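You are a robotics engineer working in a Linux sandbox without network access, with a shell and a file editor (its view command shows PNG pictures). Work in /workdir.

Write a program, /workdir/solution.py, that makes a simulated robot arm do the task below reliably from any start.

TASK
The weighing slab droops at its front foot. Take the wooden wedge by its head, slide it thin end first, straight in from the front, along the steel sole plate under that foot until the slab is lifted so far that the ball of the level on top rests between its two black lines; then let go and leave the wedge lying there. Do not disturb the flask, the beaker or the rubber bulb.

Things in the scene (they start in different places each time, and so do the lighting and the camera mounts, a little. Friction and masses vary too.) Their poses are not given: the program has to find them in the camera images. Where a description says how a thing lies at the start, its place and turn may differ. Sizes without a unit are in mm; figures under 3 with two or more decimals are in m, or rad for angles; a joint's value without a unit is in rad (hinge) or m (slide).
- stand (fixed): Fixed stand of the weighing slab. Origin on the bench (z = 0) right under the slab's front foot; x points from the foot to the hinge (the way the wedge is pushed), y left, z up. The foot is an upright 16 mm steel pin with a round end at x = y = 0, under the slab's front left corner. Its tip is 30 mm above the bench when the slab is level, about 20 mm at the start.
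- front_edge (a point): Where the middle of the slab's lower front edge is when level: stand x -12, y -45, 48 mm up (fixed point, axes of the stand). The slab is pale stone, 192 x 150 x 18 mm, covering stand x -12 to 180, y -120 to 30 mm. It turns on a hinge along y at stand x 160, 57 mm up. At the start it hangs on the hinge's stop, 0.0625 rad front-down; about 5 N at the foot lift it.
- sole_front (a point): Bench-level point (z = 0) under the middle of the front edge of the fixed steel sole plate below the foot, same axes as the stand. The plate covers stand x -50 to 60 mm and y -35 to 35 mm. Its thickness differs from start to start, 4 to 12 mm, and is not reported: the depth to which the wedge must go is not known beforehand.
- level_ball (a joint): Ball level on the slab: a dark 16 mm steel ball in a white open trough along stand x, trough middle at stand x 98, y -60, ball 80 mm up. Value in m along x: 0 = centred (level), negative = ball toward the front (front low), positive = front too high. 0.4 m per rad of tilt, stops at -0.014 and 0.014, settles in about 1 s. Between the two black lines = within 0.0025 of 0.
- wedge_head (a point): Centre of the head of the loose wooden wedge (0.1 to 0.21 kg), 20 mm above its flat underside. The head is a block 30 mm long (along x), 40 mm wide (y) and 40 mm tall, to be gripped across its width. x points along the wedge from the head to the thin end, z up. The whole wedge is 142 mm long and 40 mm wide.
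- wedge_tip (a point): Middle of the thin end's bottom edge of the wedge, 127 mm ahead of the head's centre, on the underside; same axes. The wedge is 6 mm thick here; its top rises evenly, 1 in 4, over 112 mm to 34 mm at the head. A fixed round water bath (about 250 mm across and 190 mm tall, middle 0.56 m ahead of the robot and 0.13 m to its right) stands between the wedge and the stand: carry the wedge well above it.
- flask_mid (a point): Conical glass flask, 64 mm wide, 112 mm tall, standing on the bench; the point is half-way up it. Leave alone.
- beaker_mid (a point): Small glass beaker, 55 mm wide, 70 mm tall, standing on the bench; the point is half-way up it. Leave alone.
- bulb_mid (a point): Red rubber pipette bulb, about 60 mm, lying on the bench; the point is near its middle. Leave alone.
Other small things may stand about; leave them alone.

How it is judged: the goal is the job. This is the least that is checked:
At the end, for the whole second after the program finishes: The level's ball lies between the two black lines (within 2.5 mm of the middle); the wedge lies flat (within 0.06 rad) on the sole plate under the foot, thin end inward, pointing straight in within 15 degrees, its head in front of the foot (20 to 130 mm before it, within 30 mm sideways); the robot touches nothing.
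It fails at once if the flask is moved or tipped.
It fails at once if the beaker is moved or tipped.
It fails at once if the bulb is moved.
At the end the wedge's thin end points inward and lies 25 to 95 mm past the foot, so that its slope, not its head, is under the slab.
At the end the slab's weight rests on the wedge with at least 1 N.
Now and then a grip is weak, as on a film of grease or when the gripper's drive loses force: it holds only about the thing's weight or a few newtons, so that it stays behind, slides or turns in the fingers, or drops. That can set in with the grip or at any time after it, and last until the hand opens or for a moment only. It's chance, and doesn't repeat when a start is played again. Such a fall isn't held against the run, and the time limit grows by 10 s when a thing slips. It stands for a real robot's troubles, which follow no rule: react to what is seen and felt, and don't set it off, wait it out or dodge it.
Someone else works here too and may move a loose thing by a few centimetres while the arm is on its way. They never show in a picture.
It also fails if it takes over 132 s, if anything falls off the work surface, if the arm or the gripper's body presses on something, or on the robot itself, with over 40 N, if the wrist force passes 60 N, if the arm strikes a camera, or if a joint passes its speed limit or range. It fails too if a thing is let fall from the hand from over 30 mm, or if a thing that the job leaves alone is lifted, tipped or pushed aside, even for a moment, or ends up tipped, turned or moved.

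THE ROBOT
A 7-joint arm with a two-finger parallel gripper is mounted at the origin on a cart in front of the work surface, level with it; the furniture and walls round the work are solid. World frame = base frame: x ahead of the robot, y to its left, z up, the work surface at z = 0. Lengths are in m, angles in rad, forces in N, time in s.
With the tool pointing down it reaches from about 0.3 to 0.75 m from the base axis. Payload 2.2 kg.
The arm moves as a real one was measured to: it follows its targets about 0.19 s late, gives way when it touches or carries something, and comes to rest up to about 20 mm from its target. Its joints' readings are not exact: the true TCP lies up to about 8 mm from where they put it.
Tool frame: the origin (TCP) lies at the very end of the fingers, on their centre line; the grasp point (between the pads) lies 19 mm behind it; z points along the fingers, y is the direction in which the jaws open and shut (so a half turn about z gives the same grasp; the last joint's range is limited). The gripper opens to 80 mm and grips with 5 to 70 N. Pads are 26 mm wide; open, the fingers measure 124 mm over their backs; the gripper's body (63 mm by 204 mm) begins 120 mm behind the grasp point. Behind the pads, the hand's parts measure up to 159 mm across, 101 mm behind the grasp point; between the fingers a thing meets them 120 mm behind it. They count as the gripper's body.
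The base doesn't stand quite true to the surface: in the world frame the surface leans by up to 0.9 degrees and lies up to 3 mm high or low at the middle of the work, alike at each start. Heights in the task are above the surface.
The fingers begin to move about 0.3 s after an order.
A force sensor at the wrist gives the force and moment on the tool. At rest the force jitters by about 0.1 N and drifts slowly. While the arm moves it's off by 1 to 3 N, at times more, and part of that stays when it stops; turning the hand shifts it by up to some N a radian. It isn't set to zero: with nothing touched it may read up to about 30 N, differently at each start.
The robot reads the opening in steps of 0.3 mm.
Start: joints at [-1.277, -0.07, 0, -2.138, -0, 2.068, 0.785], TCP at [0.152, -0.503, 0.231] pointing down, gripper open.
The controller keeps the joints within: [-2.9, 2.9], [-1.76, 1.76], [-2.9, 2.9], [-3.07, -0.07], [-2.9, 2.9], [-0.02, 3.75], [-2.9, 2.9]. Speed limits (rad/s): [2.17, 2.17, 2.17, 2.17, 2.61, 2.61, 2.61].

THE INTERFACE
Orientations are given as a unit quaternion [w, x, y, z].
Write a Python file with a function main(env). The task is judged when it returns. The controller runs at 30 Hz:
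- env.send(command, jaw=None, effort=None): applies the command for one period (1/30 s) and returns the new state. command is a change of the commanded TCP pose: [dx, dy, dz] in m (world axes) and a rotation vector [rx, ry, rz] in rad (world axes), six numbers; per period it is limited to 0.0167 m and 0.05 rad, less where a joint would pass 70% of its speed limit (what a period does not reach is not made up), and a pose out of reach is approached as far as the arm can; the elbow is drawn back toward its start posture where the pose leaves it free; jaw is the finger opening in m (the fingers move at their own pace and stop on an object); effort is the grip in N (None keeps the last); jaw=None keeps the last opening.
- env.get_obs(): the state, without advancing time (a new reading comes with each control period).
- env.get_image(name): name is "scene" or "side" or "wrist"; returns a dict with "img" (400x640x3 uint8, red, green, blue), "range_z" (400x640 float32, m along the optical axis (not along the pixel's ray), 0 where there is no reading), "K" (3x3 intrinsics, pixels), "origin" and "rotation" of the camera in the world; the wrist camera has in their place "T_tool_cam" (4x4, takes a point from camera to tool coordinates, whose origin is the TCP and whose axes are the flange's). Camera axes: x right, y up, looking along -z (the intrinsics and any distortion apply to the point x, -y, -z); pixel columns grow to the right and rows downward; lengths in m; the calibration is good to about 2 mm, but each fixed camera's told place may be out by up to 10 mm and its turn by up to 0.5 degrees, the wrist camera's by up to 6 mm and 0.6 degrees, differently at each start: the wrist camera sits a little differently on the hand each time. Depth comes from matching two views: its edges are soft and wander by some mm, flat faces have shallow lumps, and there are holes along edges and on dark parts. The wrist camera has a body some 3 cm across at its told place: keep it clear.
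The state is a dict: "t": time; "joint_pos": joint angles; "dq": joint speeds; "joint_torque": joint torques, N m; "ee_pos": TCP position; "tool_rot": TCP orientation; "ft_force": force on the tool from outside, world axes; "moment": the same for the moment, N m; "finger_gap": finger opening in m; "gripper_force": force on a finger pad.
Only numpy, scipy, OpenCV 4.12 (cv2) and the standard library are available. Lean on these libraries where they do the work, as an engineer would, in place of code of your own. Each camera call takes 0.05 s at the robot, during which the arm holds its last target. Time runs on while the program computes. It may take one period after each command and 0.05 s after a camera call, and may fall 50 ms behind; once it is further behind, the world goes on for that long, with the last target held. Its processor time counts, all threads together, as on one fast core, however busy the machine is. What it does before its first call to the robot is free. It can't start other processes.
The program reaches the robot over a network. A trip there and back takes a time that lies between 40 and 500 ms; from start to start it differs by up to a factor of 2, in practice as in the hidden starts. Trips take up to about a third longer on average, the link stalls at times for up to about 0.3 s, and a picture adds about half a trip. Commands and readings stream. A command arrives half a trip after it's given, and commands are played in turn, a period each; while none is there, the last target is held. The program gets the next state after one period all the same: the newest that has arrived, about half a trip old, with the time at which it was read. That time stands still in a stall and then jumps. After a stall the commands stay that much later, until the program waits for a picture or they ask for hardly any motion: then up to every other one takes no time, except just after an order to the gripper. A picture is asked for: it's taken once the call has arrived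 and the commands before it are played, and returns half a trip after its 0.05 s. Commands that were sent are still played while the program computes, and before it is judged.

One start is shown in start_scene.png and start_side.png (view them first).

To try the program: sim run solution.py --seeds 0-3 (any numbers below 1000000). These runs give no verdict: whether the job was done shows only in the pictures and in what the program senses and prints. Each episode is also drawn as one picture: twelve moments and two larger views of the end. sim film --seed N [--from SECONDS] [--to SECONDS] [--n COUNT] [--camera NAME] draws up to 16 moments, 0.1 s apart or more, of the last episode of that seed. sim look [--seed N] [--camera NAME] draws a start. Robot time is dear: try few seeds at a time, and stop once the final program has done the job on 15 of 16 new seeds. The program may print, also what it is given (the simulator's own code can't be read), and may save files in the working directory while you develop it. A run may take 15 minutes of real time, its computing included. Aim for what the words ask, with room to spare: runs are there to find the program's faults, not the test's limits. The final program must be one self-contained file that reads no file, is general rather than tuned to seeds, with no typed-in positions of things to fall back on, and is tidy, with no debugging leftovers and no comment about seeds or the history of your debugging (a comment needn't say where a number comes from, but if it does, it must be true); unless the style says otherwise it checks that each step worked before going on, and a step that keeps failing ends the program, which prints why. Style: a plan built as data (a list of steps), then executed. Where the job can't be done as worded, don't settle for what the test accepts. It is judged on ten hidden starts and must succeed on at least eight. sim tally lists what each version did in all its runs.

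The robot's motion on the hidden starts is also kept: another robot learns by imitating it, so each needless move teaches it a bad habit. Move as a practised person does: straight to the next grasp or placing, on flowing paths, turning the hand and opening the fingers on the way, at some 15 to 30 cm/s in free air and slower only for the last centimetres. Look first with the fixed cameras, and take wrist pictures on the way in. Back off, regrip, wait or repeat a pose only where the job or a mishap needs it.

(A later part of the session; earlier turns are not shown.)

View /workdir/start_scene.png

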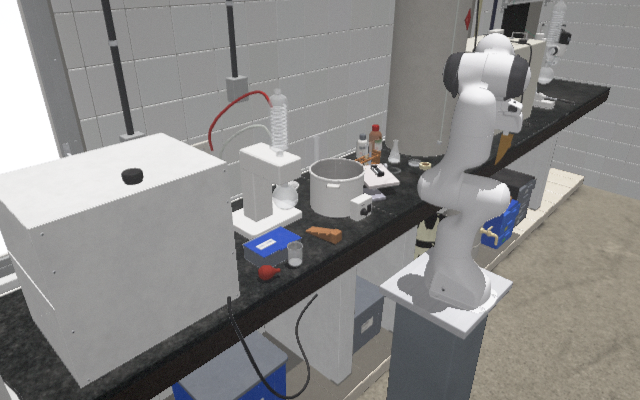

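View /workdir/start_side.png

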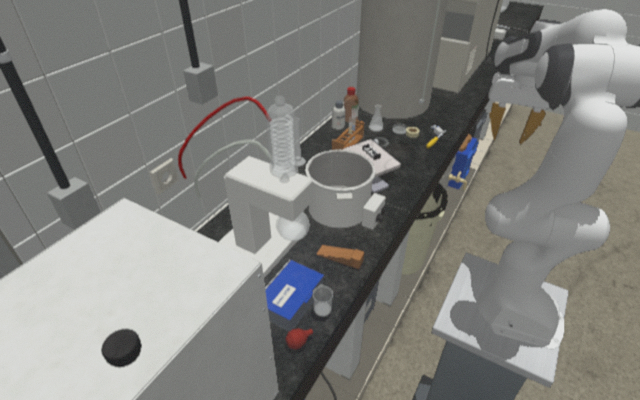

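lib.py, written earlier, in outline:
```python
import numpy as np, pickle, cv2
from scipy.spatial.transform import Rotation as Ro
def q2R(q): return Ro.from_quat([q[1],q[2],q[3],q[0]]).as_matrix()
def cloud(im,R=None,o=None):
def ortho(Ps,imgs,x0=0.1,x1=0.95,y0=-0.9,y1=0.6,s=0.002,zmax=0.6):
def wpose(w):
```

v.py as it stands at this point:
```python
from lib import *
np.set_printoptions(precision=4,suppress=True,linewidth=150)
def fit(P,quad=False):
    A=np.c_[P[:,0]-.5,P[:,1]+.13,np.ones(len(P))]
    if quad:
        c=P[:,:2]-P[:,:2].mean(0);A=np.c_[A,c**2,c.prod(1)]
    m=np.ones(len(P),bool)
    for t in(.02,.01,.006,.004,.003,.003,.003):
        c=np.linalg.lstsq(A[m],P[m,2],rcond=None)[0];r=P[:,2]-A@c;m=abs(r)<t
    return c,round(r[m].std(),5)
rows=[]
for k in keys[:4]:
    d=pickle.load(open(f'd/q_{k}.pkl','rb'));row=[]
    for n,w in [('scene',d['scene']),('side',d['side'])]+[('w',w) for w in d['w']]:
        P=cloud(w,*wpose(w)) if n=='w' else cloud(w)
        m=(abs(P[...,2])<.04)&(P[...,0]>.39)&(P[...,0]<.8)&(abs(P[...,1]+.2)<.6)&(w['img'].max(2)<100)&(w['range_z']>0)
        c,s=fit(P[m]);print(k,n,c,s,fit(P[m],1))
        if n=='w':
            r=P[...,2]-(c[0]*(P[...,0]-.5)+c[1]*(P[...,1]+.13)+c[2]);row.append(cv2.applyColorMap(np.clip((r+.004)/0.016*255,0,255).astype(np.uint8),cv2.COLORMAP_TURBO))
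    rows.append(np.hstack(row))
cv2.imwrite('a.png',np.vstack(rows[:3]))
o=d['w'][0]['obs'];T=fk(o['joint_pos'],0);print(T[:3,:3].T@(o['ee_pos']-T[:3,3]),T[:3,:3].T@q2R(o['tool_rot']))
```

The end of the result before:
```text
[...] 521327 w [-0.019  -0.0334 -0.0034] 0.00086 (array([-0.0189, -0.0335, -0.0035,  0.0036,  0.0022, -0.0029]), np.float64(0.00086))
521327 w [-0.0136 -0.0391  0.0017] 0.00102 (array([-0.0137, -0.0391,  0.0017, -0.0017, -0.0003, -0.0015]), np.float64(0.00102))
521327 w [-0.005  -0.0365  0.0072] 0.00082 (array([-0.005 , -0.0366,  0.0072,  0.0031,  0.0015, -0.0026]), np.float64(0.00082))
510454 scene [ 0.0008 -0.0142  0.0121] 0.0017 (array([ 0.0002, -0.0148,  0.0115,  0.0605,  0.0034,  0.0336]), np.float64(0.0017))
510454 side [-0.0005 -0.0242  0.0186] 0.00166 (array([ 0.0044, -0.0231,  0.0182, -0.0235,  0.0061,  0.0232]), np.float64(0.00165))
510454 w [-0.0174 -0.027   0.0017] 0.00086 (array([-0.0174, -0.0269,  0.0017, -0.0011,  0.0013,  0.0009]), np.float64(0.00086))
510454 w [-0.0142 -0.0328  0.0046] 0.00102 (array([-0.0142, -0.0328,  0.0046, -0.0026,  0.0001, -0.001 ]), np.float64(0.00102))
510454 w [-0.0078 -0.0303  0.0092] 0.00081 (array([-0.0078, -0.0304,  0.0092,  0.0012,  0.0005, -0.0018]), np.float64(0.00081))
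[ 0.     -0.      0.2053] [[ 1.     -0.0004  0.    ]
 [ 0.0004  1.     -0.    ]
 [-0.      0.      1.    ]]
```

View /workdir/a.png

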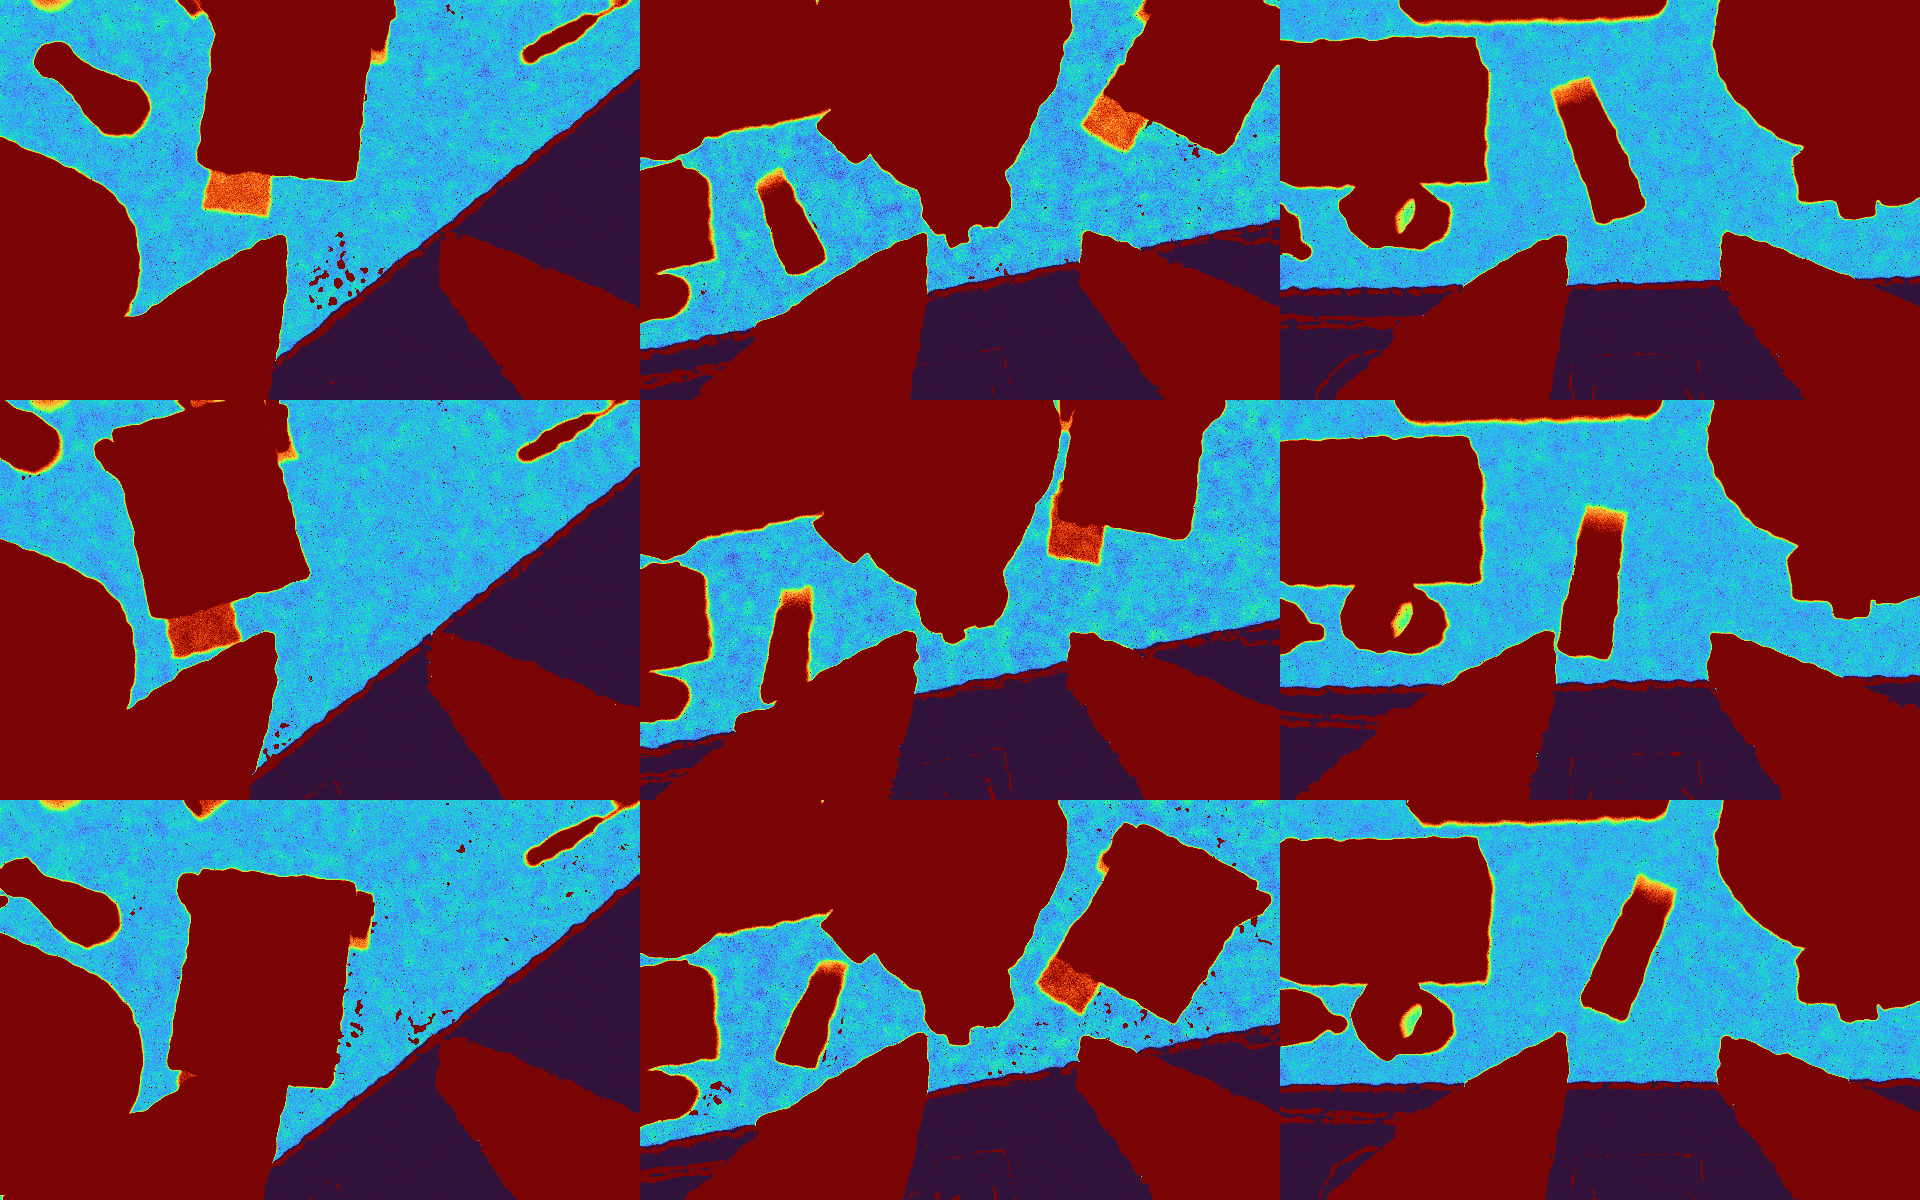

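```bash
cd /workdir; sed -e 's/for tp,tR,T in .*/for tp,tR,T in [((0.41,-0.25,0.27),tool(-25,20),1.6)]:/' -e 's/\[0\]\*25/[0]*8/' -e 's/d\/q_/d\/r_/' -e '/print(o\[/d' probe2.py > probe3.py; echo "    print(k)" >> probe3.py; sim run probe3.py --seeds 4-19 | grep -E '^    [0-9]+|upset|fail' | tr -d '\n'; cat > v.py <<'E'
from lib import *
import glob,os
a=[cv2.resize(pickle.load(open(f,'rb'))['w'][0]['img'][...,::-1],None,fx=.75,fy=.75) for f in sorted(glob.glob('d/r_*'),key=os.path.getmtime)]
cv2.imwrite('a.png',np.vstack([np.hstack(a[i:i+4]) for i in range(0,16,4)]))
E
python3 v.py
```

View /workdir/a.png

```text
    504330    506591    496628    530424    527897    521316    528627    528751    499798    512861    510964    535341    517589    505281    508284    511717
```

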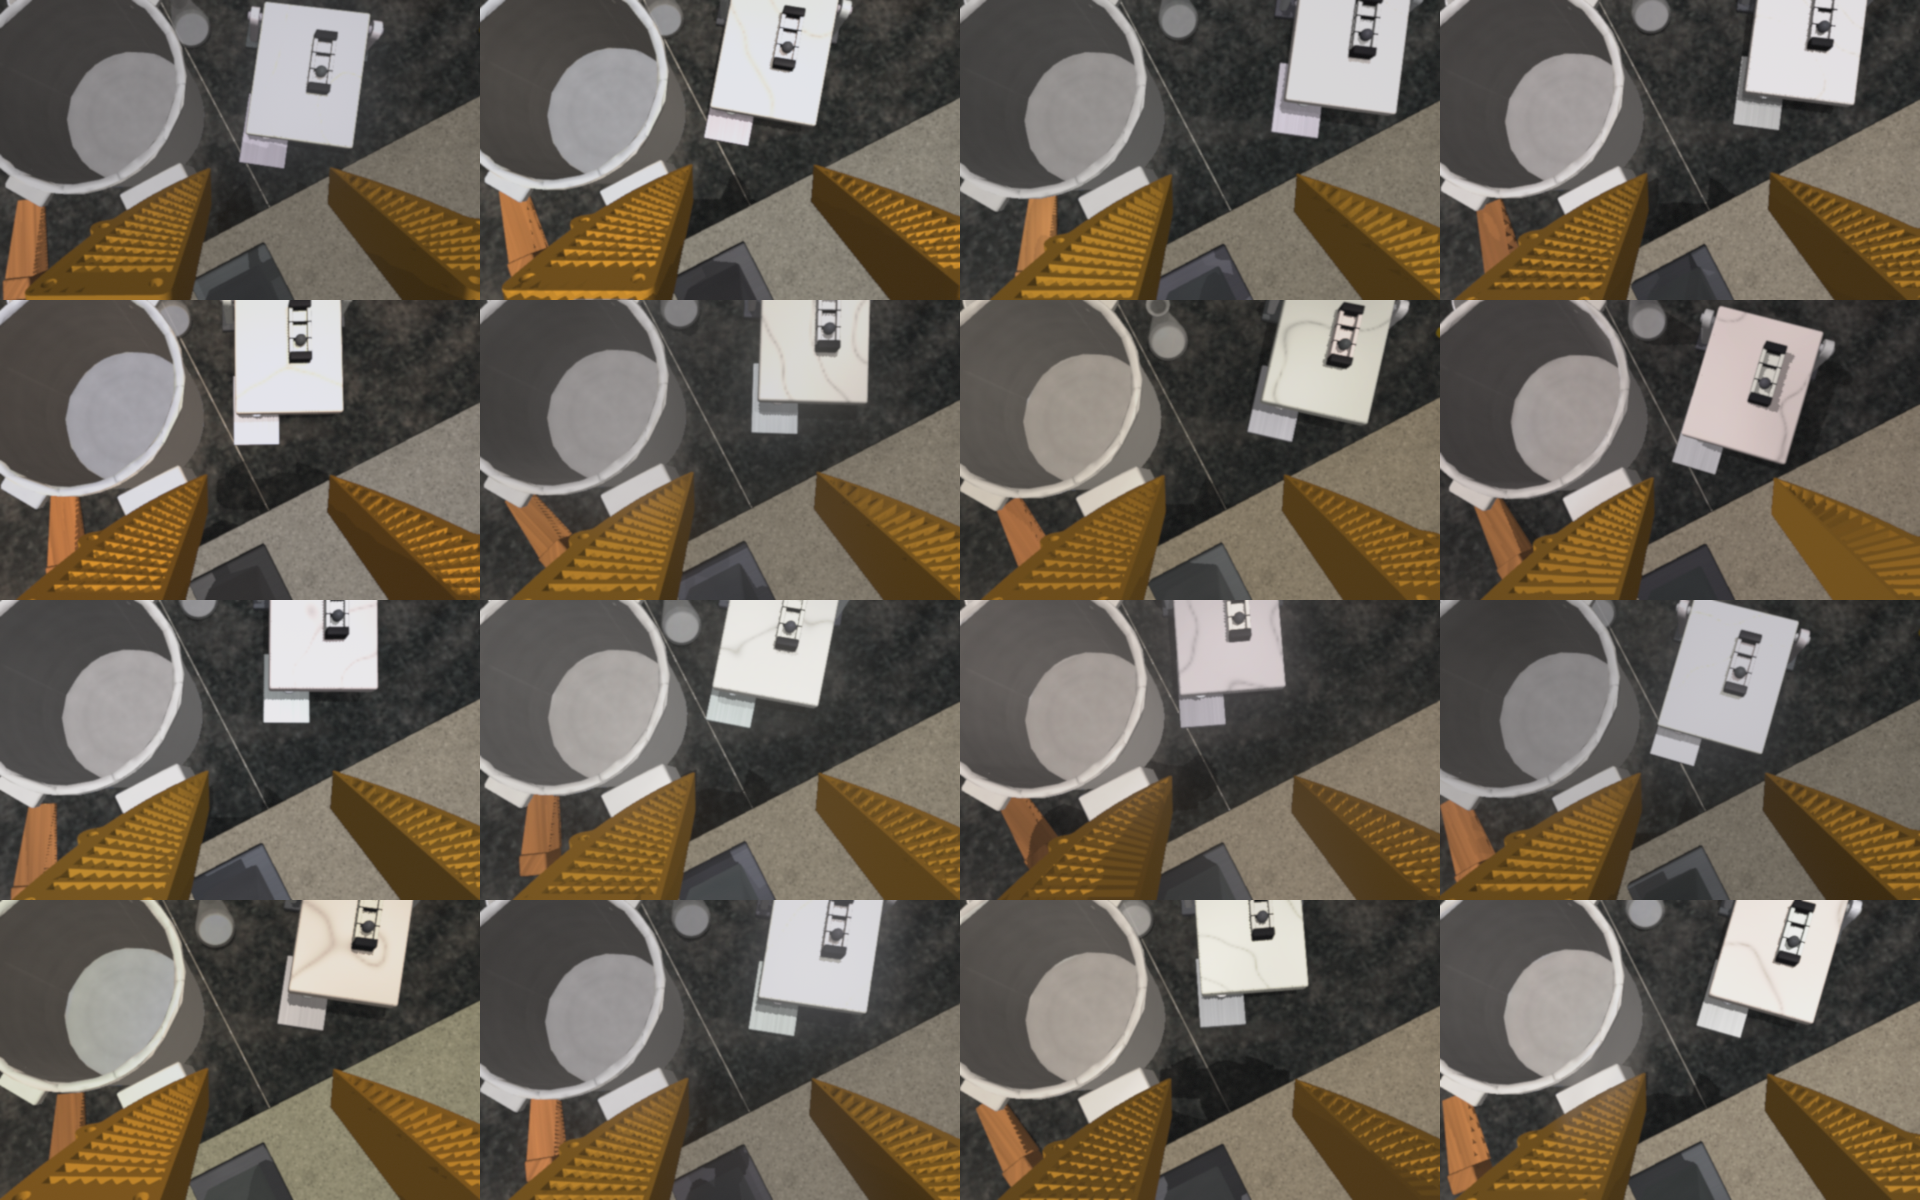

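```bash
cd /workdir; cat > per.py <<'E'
import cv2
import numpy as np
from scipy.optimize import least_squares
from scipy.spatial.transform import Rotation

def pose(xyz=(0, 0, 0), yaw=0.0, pitch=0.0, roll=0.0):
    T = np.eye(4)
    T[:3, :3] = Rotation.from_euler("ZYX", [yaw, pitch, roll]).as_matrix()
    T[:3, 3] = xyz
    return T
def quat_pose(xyz, quat):
    T = pose(xyz)
    T[:3, :3] = Rotation.from_quat(np.roll(quat, -1)).as_matrix()
    return T
def apply(T, points):
    return points @ T[:3, :3].T + T[:3, 3]
def fit_plane(points, tolerances):
    points = points[::max(1, len(points) // 4000)]
    A = np.c_[points[:, :2], np.ones(len(points))]
    keep = np.ones(len(points), bool)
    for tolerance in tolerances:
        plane = np.linalg.lstsq(A[keep], points[keep, 2], rcond=None)[0]
        keep = abs(points[:, 2] - A @ plane) < tolerance
    return plane
def morph(mask, op, size):
    return cv2.morphologyEx(mask.astype(np.uint8), op, np.ones((size, size), np.uint8)) > 0
def blobs(mask, least):
    _, labels, stats, _ = cv2.connectedComponentsWithStats(mask.astype(np.uint8))
    areas = stats[1:, cv2.CC_STAT_AREA]
    return [labels == i + 1 for i in np.argsort(-areas)[:8] if areas[i] >= least]
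class View:
    def __init__(self, image, camera):
        K, depth = image["K"], image["range_z"]
        v, u = np.indices(depth.shape)
        rays = np.dstack([(u - K[0, 2]) / K[0, 0], (K[1, 2] - v) / K[1, 1], -np.ones(depth.shape)])
        self.hue, self.sat, self.val = cv2.split(cv2.cvtColor(image["img"], cv2.COLOR_RGB2HSV))
        self.valid = depth > 0
        s=np.s_[::3,::3]
        P = apply(camera, rays[s] * depth[s][..., None])
        bench = self.valid[s] & (abs(P[..., 2]) < 0.035) & (self.val[s] < 110) & (self.sat[s]<110)& (np.hypot(P[...,0],P[...,1])<0.9)& (np.hypot(P[...,0],P[...,1])>0.3)
        a, b, c = fit_plane(P[bench], (0.02, 0.01, 0.006, 0.004, 0.003, 0.003, 0.003))
        self.bench = pose((0, 0, c), 0, -np.arctan(a), np.arctan(b))
        self.camera = np.linalg.inv(self.bench) @ camera
        self.rays = rays @ self.camera[:3, :3].T
        self.points = self.camera[:3, 3] + self.rays * depth[..., None]
        self.height = np.where(self.valid, self.points[..., 2], -1)
def find_slab(view):
    m=blobs(morph((abs(view.height-.062)<.012)&(view.val>120)&(view.sat<70),cv2.MORPH_CLOSE,3),500)[0]
    pl=fit_plane(view.points[m],(.005,.003,.002,.002))
    m&=abs(view.height-view.points[...,:2]@pl[:2]-pl[2])<.004
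    m=morph(m,cv2.MORPH_CLOSE,5)
    c=max(cv2.findContours(m.astype(np.uint8),cv2.RETR_EXTERNAL,cv2.CHAIN_APPROX_NONE)[0],key=len)[:,0]
    occ=morph(view.height>.1,cv2.MORPH_DILATE,13)
    c=c[(c.min(1)>2)&(c[:,0]<637)&(c[:,1]<397)&~occ[c[:,1],c[:,0]]]
    r=view.rays[c[:,1],c[:,0]];o=view.camera[:3,3];n=np.r_[-pl[:2],1]
    E=(o+r*((pl[2]-o@n)/(r@n))[:,None])
    yaw=np.arctan2(pl[1],pl[0]);L=apply(pose(yaw=-yaw),E)
    p0=apply(pose(yaw=yaw),np.array([np.percentile(L[:,0],3)+.012,np.percentile(L[:,1],3)+.12,0]))
    def res(p):
        L=apply(np.linalg.inv(pose((p[0],p[1],0),p[2])),E)
        return (abs(L[:,:2]-(.084,-.045))-(.096,.075)).max(1)+p[3]
    s=least_squares(res,[p0[0],p0[1],yaw,0],loss='soft_l1',f_scale=.001)
    return s.x,pl,s.fun.std()
E
cat > v.py <<'E'
from per import *
import glob,os,pickle
np.set_printoptions(precision=4,suppress=True,linewidth=170)
out=[]
for f in sorted(glob.glob('d/[qr]_*'),key=os.path.getmtime):
    d=pickle.load(open(f,'rb'));w=d['w'][1 if 'q_' in f else 0]
    v=View(w,quat_pose(w['obs']['ee_pos'],w['obs']['tool_rot'])@w['T_tool_cam'])
    v.height[v.points[...,1]>-.22]*=1
    h=v.height.copy();v.height=np.where((np.hypot(v.points[...,0]-.58,v.points[...,1]+.13)<.115)&(h<.1)|(v.points[...,1]>-.2),-1,h)
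    p,pl,s=find_slab(v);S=pose((p[0],p[1],0),p[2]);v.height=h
    L=apply(np.linalg.inv(S),v.points);t=np.median(v.height[(abs(L[...,0]+.033)<.01)&(abs(L[...,1])<.027)&(abs(v.height)<.02)])
    R=v.points[(v.height>.18)&(v.height<.2)&(np.hypot(v.points[...,0]-.58,v.points[...,1]+.13)<.14)]
    c=least_squares(lambda c:np.hypot(*(R[:,:2]-c[:2]).T)-c[2],[.58,-.13,.1],loss='soft_l1',f_scale=.003).x
    rr=np.hypot(*(R[:,:2]-c[:2]).T)
    b=apply(np.linalg.inv(S),np.r_[c[:2],0])
    print(f[4:10],p[:2],round(np.degrees(p[2])),f'shr {p[3]*1e3:.1f} sd {s*1e3:.1f} slope {np.hypot(*pl[:2]):.4f} h0 {1e3*(pl[:2]@p[:2]+pl[2]):.2f} t {t*1e3:.1f}',c,np.percentile(rr,98).round(4),np.percentile(R[:,2],90).round(4),b[:2])
    out.append((*p[:3],t,*c[:2]))
np.save('stands.npy',out)
E
python3 v.py
```

```text
497504 [ 0.5327 -0.2846] -22 shr 13.4 sd 20.9 slope 0.0620 h0 54.77 t 5.0 [ 0.5822 -0.1295  0.1064] 0.1093 0.181 [-0.0111  0.1624]
510454 [ 0.4665 -0.2939] -21 shr 2.3 sd 5.0 slope 0.0578 h0 56.46 t 8.2 [ 0.5849 -0.1326  0.1071] 0.1104 0.1819 [0.0513 0.1934]
521327 [ 0.4825 -0.2851] -44 shr 2.6 sd 5.1 slope 0.0522 h0 56.88 t 10.4 [ 0.5815 -0.137   0.107 ] 0.1098 0.1814 [-0.0309  0.1754]
515400 [ 0.5493 -0.3593] -43 shr 4.0 sd 1.2 slope 0.0599 h0 55.77 t 8.7 [ 0.5823 -0.1323  0.1075] 0.1105 0.1817 [-0.1291  0.1896]
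504330 [ 0.4742 -0.3049] -35 shr 2.8 sd 5.1 slope 0.0616 h0 56.06 t 10.0 [ 0.5857 -0.1349  0.1075] 0.1109 0.1819 [-0.0045  0.2032]
506591 [ 0.5166 -0.3012] -37 shr 2.6 sd 4.0 slope 0.0611 h0 56.19 t 7.3 [ 0.5891 -0.1387  0.1075] 0.1113 0.1819 [-0.0412  0.1731]
496628 [ 0.4593 -0.4027] -33 shr 17.7 sd 20.3 slope 0.0638 h0 54.69 t 1.1 [ 0.5814 -0.1342  0.1074] 0.1109 0.1817 [-0.0432  0.2919]
530424 [ 0.4825 -0.3838] -33 shr 17.9 sd 20.7 slope 0.0613 h0 54.90 t 1.0 [ 0.5822 -0.1326  0.1074] 0.1108 0.1817 [-0.0524  0.2651]
527897 [ 0.4984 -0.2848] -24 shr 19.8 sd 20.2 slope 0.0631 h0 54.75 t 1.0 [ 0.5837 -0.134   0.1075] 0.1112 0.1821 [0.0162 0.1725]
521316 [ 0.4897 -0.3452] -28 shr 19.1 sd 20.4 slope 0.0629 h0 54.70 t 1.3 [ 0.5844 -0.1388  0.1073] 0.111 0.1817 [-0.0113  0.2268]
528627 [ 0.4794 -0.3939] -40 shr 2.9 sd 1.0 slope 0.0621 h0 56.07 t 8.9 [ 0.5845 -0.1286  0.1074] 0.111 0.1821 [-0.0918  0.2702]
528751 [ 0.4718 -0.2986] -43 shr 2.8 sd 3.7 slope 0.0613 h0 56.36 t 4.5 [ 0.5802 -0.1371  0.108 ] 0.112 0.1824 [-0.0309  0.1921]
499798 [ 0.5107 -0.3473] -25 shr 14.4 sd 20.4 slope 0.0624 h0 55.01 t 6.0 [ 0.5851 -0.1332  0.1067] 0.1103 0.1814 [-0.0212  0.2256]
512861 [ 0.5341 -0.2985] -37 shr 15.4 sd 21.5 slope 0.0631 h0 54.78 t 5.5 [ 0.5836 -0.1397  0.1073] 0.1108 0.1816 [-0.0554  0.1568]
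510964 [ 0.533  -0.2791] -20 shr 18.4 sd 20.7 slope 0.0635 h0 54.46 t 1.4 [ 0.5821 -0.1344  0.1071] 0.11 0.1813 [-0.003   0.1528]
535341 [ 0.4964 -0.2714] -42 shr 3.6 sd 4.9 slope 0.0620 h0 55.57 t 9.5 [ 0.5834 -0.1284  0.1064] 0.1095 0.181 [-0.0316  0.1643]
505281 [ 0.4936 -0.3625] -34 shr 17.2 sd 20.4 slope 0.0628 h0 54.53 t 1.7 [ 0.5866 -0.1373  0.1071] 0.1104 0.1813 [-0.05    0.2385]
517589 [ 0.4907 -0.3442] -34 shr 19.6 sd 20.6 slope 0.0634 h0 54.45 t 0.7 [ 0.5799 -0.1336  0.1067] 0.1098 0.1812 [-0.0439  0.2244]
508284 [ 0.5202 -0.3075] -19 shr 17.5 sd 20.1 slope 0.0628 h0 54.99 t 1.0 [ 0.5813 -0.1338  0.1078] 0.1119 0.1826 [0.001  0.1842]
511717 [ 0.5056 -0.3437] -47 shr 9.2 sd 22.5 slope 0.0618 h0 55.17 t 9.7 [ 0.5861 -0.1339  0.1061] 0.1093 0.181 [-0.0993  0.2016]
```

```bash
cd /workdir; python3 - <<'E'
s=open('per.py').read()
s=s.replace("    occ=morph","    hull=cv2.fillConvexPoly(np.zeros(m.shape,np.uint8),cv2.convexHull(c),1);c=c[~morph(hull,cv2.MORPH_ERODE,13)[c[:,1],c[:,0]]]\n    occ=morph")
s=s.replace("view.points[m],(.005,.003,.002,.002)","view.points[morph(m,cv2.MORPH_ERODE,7)&view.valid],(.005,.003,.002,.002)")
open('per.py','w').write(s)
E
python3 v.py
```

```text
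497504 [ 0.5403 -0.2974] -22 shr 2.8 sd 3.6 slope 0.0634 h0 55.39 t 10.4 [ 0.5822 -0.1295  0.1064] 0.1093 0.181 [-0.0249  0.1712]
510454 [ 0.4661 -0.2937] -21 shr 2.6 sd 5.7 slope 0.0622 h0 55.88 t 8.1 [ 0.5849 -0.1326  0.1071] 0.1104 0.1819 [0.0523 0.1932]
521327 [ 0.4822 -0.2844] -44 shr 2.8 sd 5.8 slope 0.0649 h0 55.47 t 10.4 [ 0.5815 -0.137   0.107 ] 0.1098 0.1814 [-0.03    0.1752]
515400 [ 0.5492 -0.3592] -42 shr 4.0 sd 1.2 slope 0.0625 h0 55.54 t 8.7 [ 0.5823 -0.1323  0.1075] 0.1105 0.1817 [-0.1289  0.1897]
504330 [ 0.4741 -0.3051] -35 shr 2.9 sd 5.8 slope 0.0621 h0 56.08 t 10.0 [ 0.5857 -0.1349  0.1075] 0.1109 0.1819 [-0.0049  0.2034]
506591 [ 0.5172 -0.3018] -38 shr 2.1 sd 3.9 slope 0.0629 h0 56.04 t 7.3 [ 0.5891 -0.1387  0.1075] 0.1113 0.1819 [-0.0431  0.173 ]
496628 [ 0.4664 -0.4224] -35 shr 2.5 sd 1.0 slope 0.0633 h0 55.80 t 9.4 [ 0.5814 -0.1342  0.1074] 0.1109 0.1817 [-0.0689  0.3026]
530424 [ 0.4898 -0.4032] -35 shr 3.1 sd 0.8 slope 0.0613 h0 55.91 t 8.7 [ 0.5822 -0.1326  0.1074] 0.1108 0.1817 [-0.0794  0.2746]
527897 [ 0.5095 -0.3046] -26 shr 3.4 sd 1.0 slope 0.0633 h0 55.94 t 7.5 [ 0.5837 -0.134   0.1075] 0.1112 0.1821 [-0.0079  0.1859]
521316 [ 0.4982 -0.3653] -29 shr 3.4 sd 0.8 slope 0.0625 h0 55.85 t 9.9 [ 0.5844 -0.1388  0.1073] 0.111 0.1817 [-0.0335  0.24  ]
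528627 [ 0.4794 -0.3939] -40 shr 2.9 sd 1.0 slope 0.0622 h0 56.06 t 8.9 [ 0.5845 -0.1286  0.1074] 0.111 0.1821 [-0.0918  0.2701]
528751 [ 0.4716 -0.2988] -43 shr 2.6 sd 3.7 slope 0.0625 h0 56.26 t 4.5 [ 0.5802 -0.1371  0.108 ] 0.112 0.1824 [-0.0311  0.1923]
499798 [ 0.5177 -0.361 ] -26 shr 3.3 sd 0.8 slope 0.0624 h0 55.75 t 8.0 [ 0.5851 -0.1332  0.1067] 0.1103 0.1814 [-0.0403  0.234 ]
512861 [ 0.5386 -0.3147] -38 shr 3.3 sd 0.8 slope 0.0621 h0 55.75 t 8.7 [ 0.5836 -0.1397  0.1073] 0.1108 0.1816 [-0.0728  0.1654]
510964 [ 0.5444 -0.2963] -22 shr 3.5 sd 0.8 slope 0.0620 h0 55.65 t 9.9 [ 0.5821 -0.1344  0.1071] 0.11 0.1813 [-0.0258  0.1643]
535341 [ 0.4963 -0.2716] -42 shr 3.6 sd 5.7 slope 0.0625 h0 55.58 t 9.5 [ 0.5834 -0.1284  0.1064] 0.1095 0.181 [-0.0317  0.1646]
505281 [ 0.4994 -0.381 ] -36 shr 3.5 sd 0.8 slope 0.0625 h0 55.53 t 7.4 [ 0.5866 -0.1373  0.1071] 0.1104 0.1813 [-0.072   0.2486]
517589 [ 0.4971 -0.3655] -35 shr 3.4 sd 0.9 slope 0.0633 h0 55.61 t 11.0 [ 0.5799 -0.1336  0.1067] 0.1098 0.1812 [-0.0669  0.237 ]
508284 [ 0.5322 -0.3239] -22 shr 3.0 sd 0.9 slope 0.0614 h0 56.14 t 9.4 [ 0.5813 -0.1338  0.1078] 0.1119 0.1826 [-0.0252  0.1947]
511717 [ 0.5047 -0.3541] -43 shr 3.0 sd 4.4 slope 0.0625 h0 55.55 t 10.2 [ 0.5861 -0.1339  0.1061] 0.1093 0.181 [-0.0903  0.2166]
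```

```bash
cd /workdir; cat > k.py <<'E'
from per import *
from lib import fk,keys
import pickle
np.set_printoptions(precision=2,suppress=True,linewidth=190)
q0=np.array([-1.277,-0.07,0,-2.138,0,2.068,0.785])
def ik(T):
    q=q0.copy();q[0]=np.arctan2(T[1,3],T[0,3])
    for i in range(80):
        F,Ts=fk(q,.2053,True)
        J=np.array([np.r_[np.cross(t[:3,2],F[:3,3]-t[:3,3]),t[:3,2]] for t in Ts]).T
        e=np.r_[T[:3,3]-F[:3,3],Rotation.from_matrix(T[:3,:3]@F[:3,:3].T).as_rotvec()]
        Ji=np.linalg.pinv(J);q+=.4*Ji@e+.3*(np.eye(7)-Ji@J)@((np.array([0,0,.25,0,0,0,0])-q)*[0,0,1,0,0,0,0])
    return q
r=np.radians
if __name__=='__main__':
  for th in(20,25,30,35):
    for x,y,z,yaw in[(.41,.07,.015,0),(.43,.08,.015,25),(.43,.08,.015,-25),(.46,.08,.015,0),(.43,.08,.1,0),(.43,.08,.17,0),(.34,-.247,.025,-20),(.38,-.19,.025,-36),(.38,-.19,.1,-36)]:
        print(th,x,y,z,yaw,ik(pose((x,y,z),r(yaw),-r(th),np.pi)))
  d=pickle.load(open(f'd/q_{keys[1]}.pkl','rb'))
  w=d['w'][1];v=View(w,quat_pose(w['obs']['ee_pos'],w['obs']['tool_rot'])@w['T_tool_cam'])
  P=v.points[v.valid];rr=np.hypot(P[:,0]-.5822,P[:,1]+.1295);an=np.degrees(np.arctan2(P[:,1]+.1295,P[:,0]-.5822))%360
  for z in np.arange(.02,.19,.01):
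    m=(abs(P[:,2]-z)<.005)&(rr<.125)&(rr>.085)&(an>208)&(an<240);m2=(abs(P[:,2]-z)<.005)&(rr<.125)&(rr>.085)&(an>160)&(an<200)
    print(round(z,2),np.median(rr[m]).round(4),np.median(rr[m2]).round(4))
  def box(a,b,n=(7,5,12)): return np.stack(np.meshgrid(*[np.linspace(i,j,k) for i,j,k in zip(a,b,n)]),-1).reshape(-1,3)
  H=np.vstack([box((-.0315,-.102,-.205),(.0315,.102,-.139)),box((-.02,-.08,-.139),(.02,.08,-.115)),box((.05,-.04,-.204),(.086,0,-.168))])
  for x,y,yaw,t,cx,cy in np.load('stands.npy'):
    o=[]
    for th,lat,psi,phi in[(20,0,0,0),(25,0,0,0),(30,0,0,0),(25,6,0,0),(25,6,6,0),(30,6,6,0),(30,6,9,0),(25,6,6,3),(30,6,6,3),(25,6,6,6),(25,6,6,9),(20,6,6,9),(10,0,0,10)]:
        c=1
        for dd in np.linspace(-.02,4*(.02375-t)+.003,8):
            T=pose((x,y,t),yaw)@pose((0,-lat/1e3,0),r(psi))@pose((dd-.127,-.02,0),roll=r(phi))@pose((.003,.02,.015),0,-r(th),np.pi)
            P=apply(T,H);R=np.hypot(P[:,0]-cx,P[:,1]-cy)
            c=min(c,(np.hypot(R-.106,P[:,2]-.176)-.007).min(),np.where(P[:,2]<.176,R-.105,1).min())
        o.append(round(c*1e3))
    print(np.array([x,y,yaw,t*1e3]),o)
E
python3 k.py 2>/dev/null
```

```text
20 0.41 0.07 0.015 0 [-1.64 -0.16  1.7  -2.92 -0.69  3.34  1.58]
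20 0.43 0.08 0.015 25 [ 0.12  0.09  0.25 -2.71  1.49  3.14 -0.78]
20 0.43 0.08 0.015 -25 [-0.12  0.06  0.25 -2.72 -1.25  2.93  2.56]
20 0.46 0.08 0.015 0 [-0.27  0.15  0.25 -2.65 -1.4   3.11  2.16]
20 0.43 0.08 0.1 0 [-0.02 -0.29  0.25 -2.92 -0.04  2.97  1.06]
20 0.43 0.08 0.17 0 [-0.   -0.51  0.25 -2.86  0.09  2.7   0.95]
20 0.34 -0.247 0.025 -20 [-0.69  0.    0.25 -2.79  1.42  3.11 -0.73]
20 0.38 -0.19 0.025 -36 [-1.96 -0.1   1.47 -2.94 -0.29  3.28  1.24]
20 0.38 -0.19 0.1 -36 [-0.65 -0.33  0.25 -2.96  0.03  2.97  0.98]
25 0.41 0.07 0.015 0 [ 0.12  0.09  0.25 -3.    0.47  3.54  0.68]
25 0.43 0.08 0.015 25 [ 1.95 -2.04 -1.57 -2.62  0.97  4.84 -1.52]
25 0.43 0.08 0.015 -25 [-0.09  0.06  0.25 -2.71 -1.55  2.89  2.88]
25 0.46 0.08 0.015 0 [-0.25  0.16  0.25 -2.56 -2.04  3.1   2.81]
25 0.43 0.08 0.1 0 [-0.07 -0.3   0.25 -2.98 -0.27  3.12  1.24]
25 0.43 0.08 0.17 0 [ 0.02 -0.55  0.25 -2.94  0.07  2.83  0.98]
25 0.34 -0.247 0.025 -20 [ 1.02 -0.39 -1.57 -2.93  0.87  3.49 -0.4 ]
25 0.38 -0.19 0.025 -36 [-2.25 -0.48  1.63 -2.88 -1.07  3.63  2.03]
25 0.38 -0.19 0.1 -36 [-0.68 -0.34  0.25 -3.03 -0.12  3.12  1.11]
30 0.41 0.07 0.015 0 [ 0.12  0.18  0.25 -3.04  0.39  3.74  0.76]
30 0.43 0.08 0.015 25 [ 1.86 -2.14 -1.61 -2.68  0.85  4.85 -1.59]
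30 0.43 0.08 0.015 -25 [-1.53 -0.43  1.76 -2.64 -1.86  3.21  3.43]
30 0.46 0.08 0.015 0 [ 0.12  0.23  0.25 -2.88  0.47  3.66  0.65]
30 0.43 0.08 0.1 0 [-0.31 -0.31  0.51 -3.04 -0.3   3.29  1.31]
30 0.43 0.08 0.17 0 [ 0.02 -0.58  0.25 -3.02  0.01  2.97  1.05]
30 0.34 -0.247 0.025 -20 [ 1.03 -0.95 -1.63 -2.9   1.02  3.95 -0.85]
30 0.38 -0.19 0.025 -36 [-0.51  0.13  0.25 -3.02  0.41  3.68  0.73]
30 0.38 -0.19 0.1 -36 [-0.85 -0.34  0.42 -3.09 -0.19  3.29  1.2 ]
35 0.41 0.07 0.015 0 [ 0.13  0.3   0.25 -3.05  0.37  3.96  0.79]
35 0.43 0.08 0.015 25 [-0.33  0.29  0.25 -3.   -0.36  3.85  0.58]
35 0.43 0.08 0.015 -25 [-1.3  -1.43  1.63 -2.72 -1.25  4.02  3.35]
35 0.46 0.08 0.015 0 [ 0.11  0.32  0.25 -2.91  0.41  3.85  0.72]
35 0.43 0.08 0.1 0 [ 0.27 -0.16  0.25 -3.05  0.73  3.52  0.55]
35 0.43 0.08 0.17 0 [-0.   -0.58  0.26 -3.09 -0.14  3.11  1.18]
35 0.34 -0.247 0.025 -20 [ 0.95 -1.49 -1.69 -2.91  0.9   4.34 -1.15]
35 0.38 -0.19 0.025 -36 [-0.51  0.24  0.25 -3.05  0.37  3.9   0.78]
35 0.38 -0.19 0.1 -36 [-0.41 -0.21  0.26 -3.1   0.63  3.52  0.61]
0.02 0.1043 nan
0.03 0.1039 nan
0.04 0.1033 nan
0.05 0.1031 nan
0.06 0.1032 nan
0.07 0.1037 0.1066
0.08 0.104 0.1049
0.09 0.1047 0.1151
0.1 0.1053 0.1049
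0.11 0.1055 0.1043
0.12 0.1055 0.1044
0.13 0.1053 0.1044
0.14 0.1055 0.1044
0.15 0.1063 0.1049
0.16 0.1072 0.1064
0.17 0.1081 0.1086
0.18 0.1067 0.1075
[ 0.54 -0.3  -0.39 10.35] [-13, -5, 2, -5, 9, 20, 27, 13, 22, 18, 25, 18, 2]
[ 0.47 -0.29 -0.37  8.15] [46, 56, 67, 60, 73, 84, 91, 77, 87, 81, 86, 77, 47]
[ 0.48 -0.28 -0.76 10.36] [-13, -5, 1, -5, 9, 19, 26, 12, 21, 18, 25, 19, 3]
[ 0.55 -0.36 -0.74  8.74] [-17, -17, -17, -11, -6, -6, 0, 2, 2, 10, 18, 18, 2]
[ 0.47 -0.31 -0.6   9.96] [17, 26, 34, 30, 44, 53, 61, 49, 57, 54, 61, 54, 30]
[ 0.52 -0.3  -0.66  7.27] [-28, -22, -16, -17, -5, 2, 9, -3, 6, 2, 10, 5, -5]
[ 0.47 -0.42 -0.6   9.39] [88, 90, 92, 96, 107, 111, 118, 115, 118, 123, 132, 130, 116]
[ 0.49 -0.4  -0.61  8.73] [60, 60, 62, 66, 78, 81, 88, 85, 88, 93, 102, 101, 88]
[ 0.51 -0.3  -0.45  7.52] [-4, 6, 16, 10, 23, 33, 40, 27, 36, 32, 39, 32, 9]
[ 0.5  -0.37 -0.5   9.86] [35, 40, 46, 45, 59, 66, 73, 65, 71, 72, 80, 75, 57]
[ 0.48 -0.39 -0.7   8.92] [55, 55, 56, 61, 72, 75, 82, 80, 82, 88, 97, 96, 83]
[ 0.47 -0.3  -0.75  4.53] [-10, -5, 0, -4, 9, 17, 24, 14, 21, 19, 27, 22, 7]
[ 0.52 -0.36 -0.46  8.03] [25, 29, 35, 35, 48, 54, 61, 54, 60, 61, 69, 65, 49]
[ 0.54 -0.31 -0.67  8.71] [-41, -39, -35, -33, -21, -15, -7, -13, -8, -6, -2, -4, -8]
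[ 0.54 -0.3  -0.38  9.88] [-20, -11, -3, -7, 3, 14, 21, 6, 16, 11, 17, 11, -1]
[ 0.5  -0.27 -0.74  9.52] [-25, -17, -8, -12, -2, 9, 16, 2, 11, 6, 13, 7, -3]
[ 0.5  -0.38 -0.63  7.43] [34, 35, 38, 41, 52, 57, 63, 59, 63, 67, 76, 74, 62]
[ 0.5  -0.37 -0.62 11.01] [24, 27, 31, 33, 46, 52, 59, 53, 58, 61, 69, 66, 52]
[ 0.53 -0.32 -0.38  9.4 ] [-2, 6, 15, 10, 24, 33, 40, 28, 37, 35, 42, 36, 15]
[ 0.5  -0.35 -0.75 10.18] [2, 2, 5, 8, 21, 25, 32, 28, 31, 36, 45, 43, 30]
```

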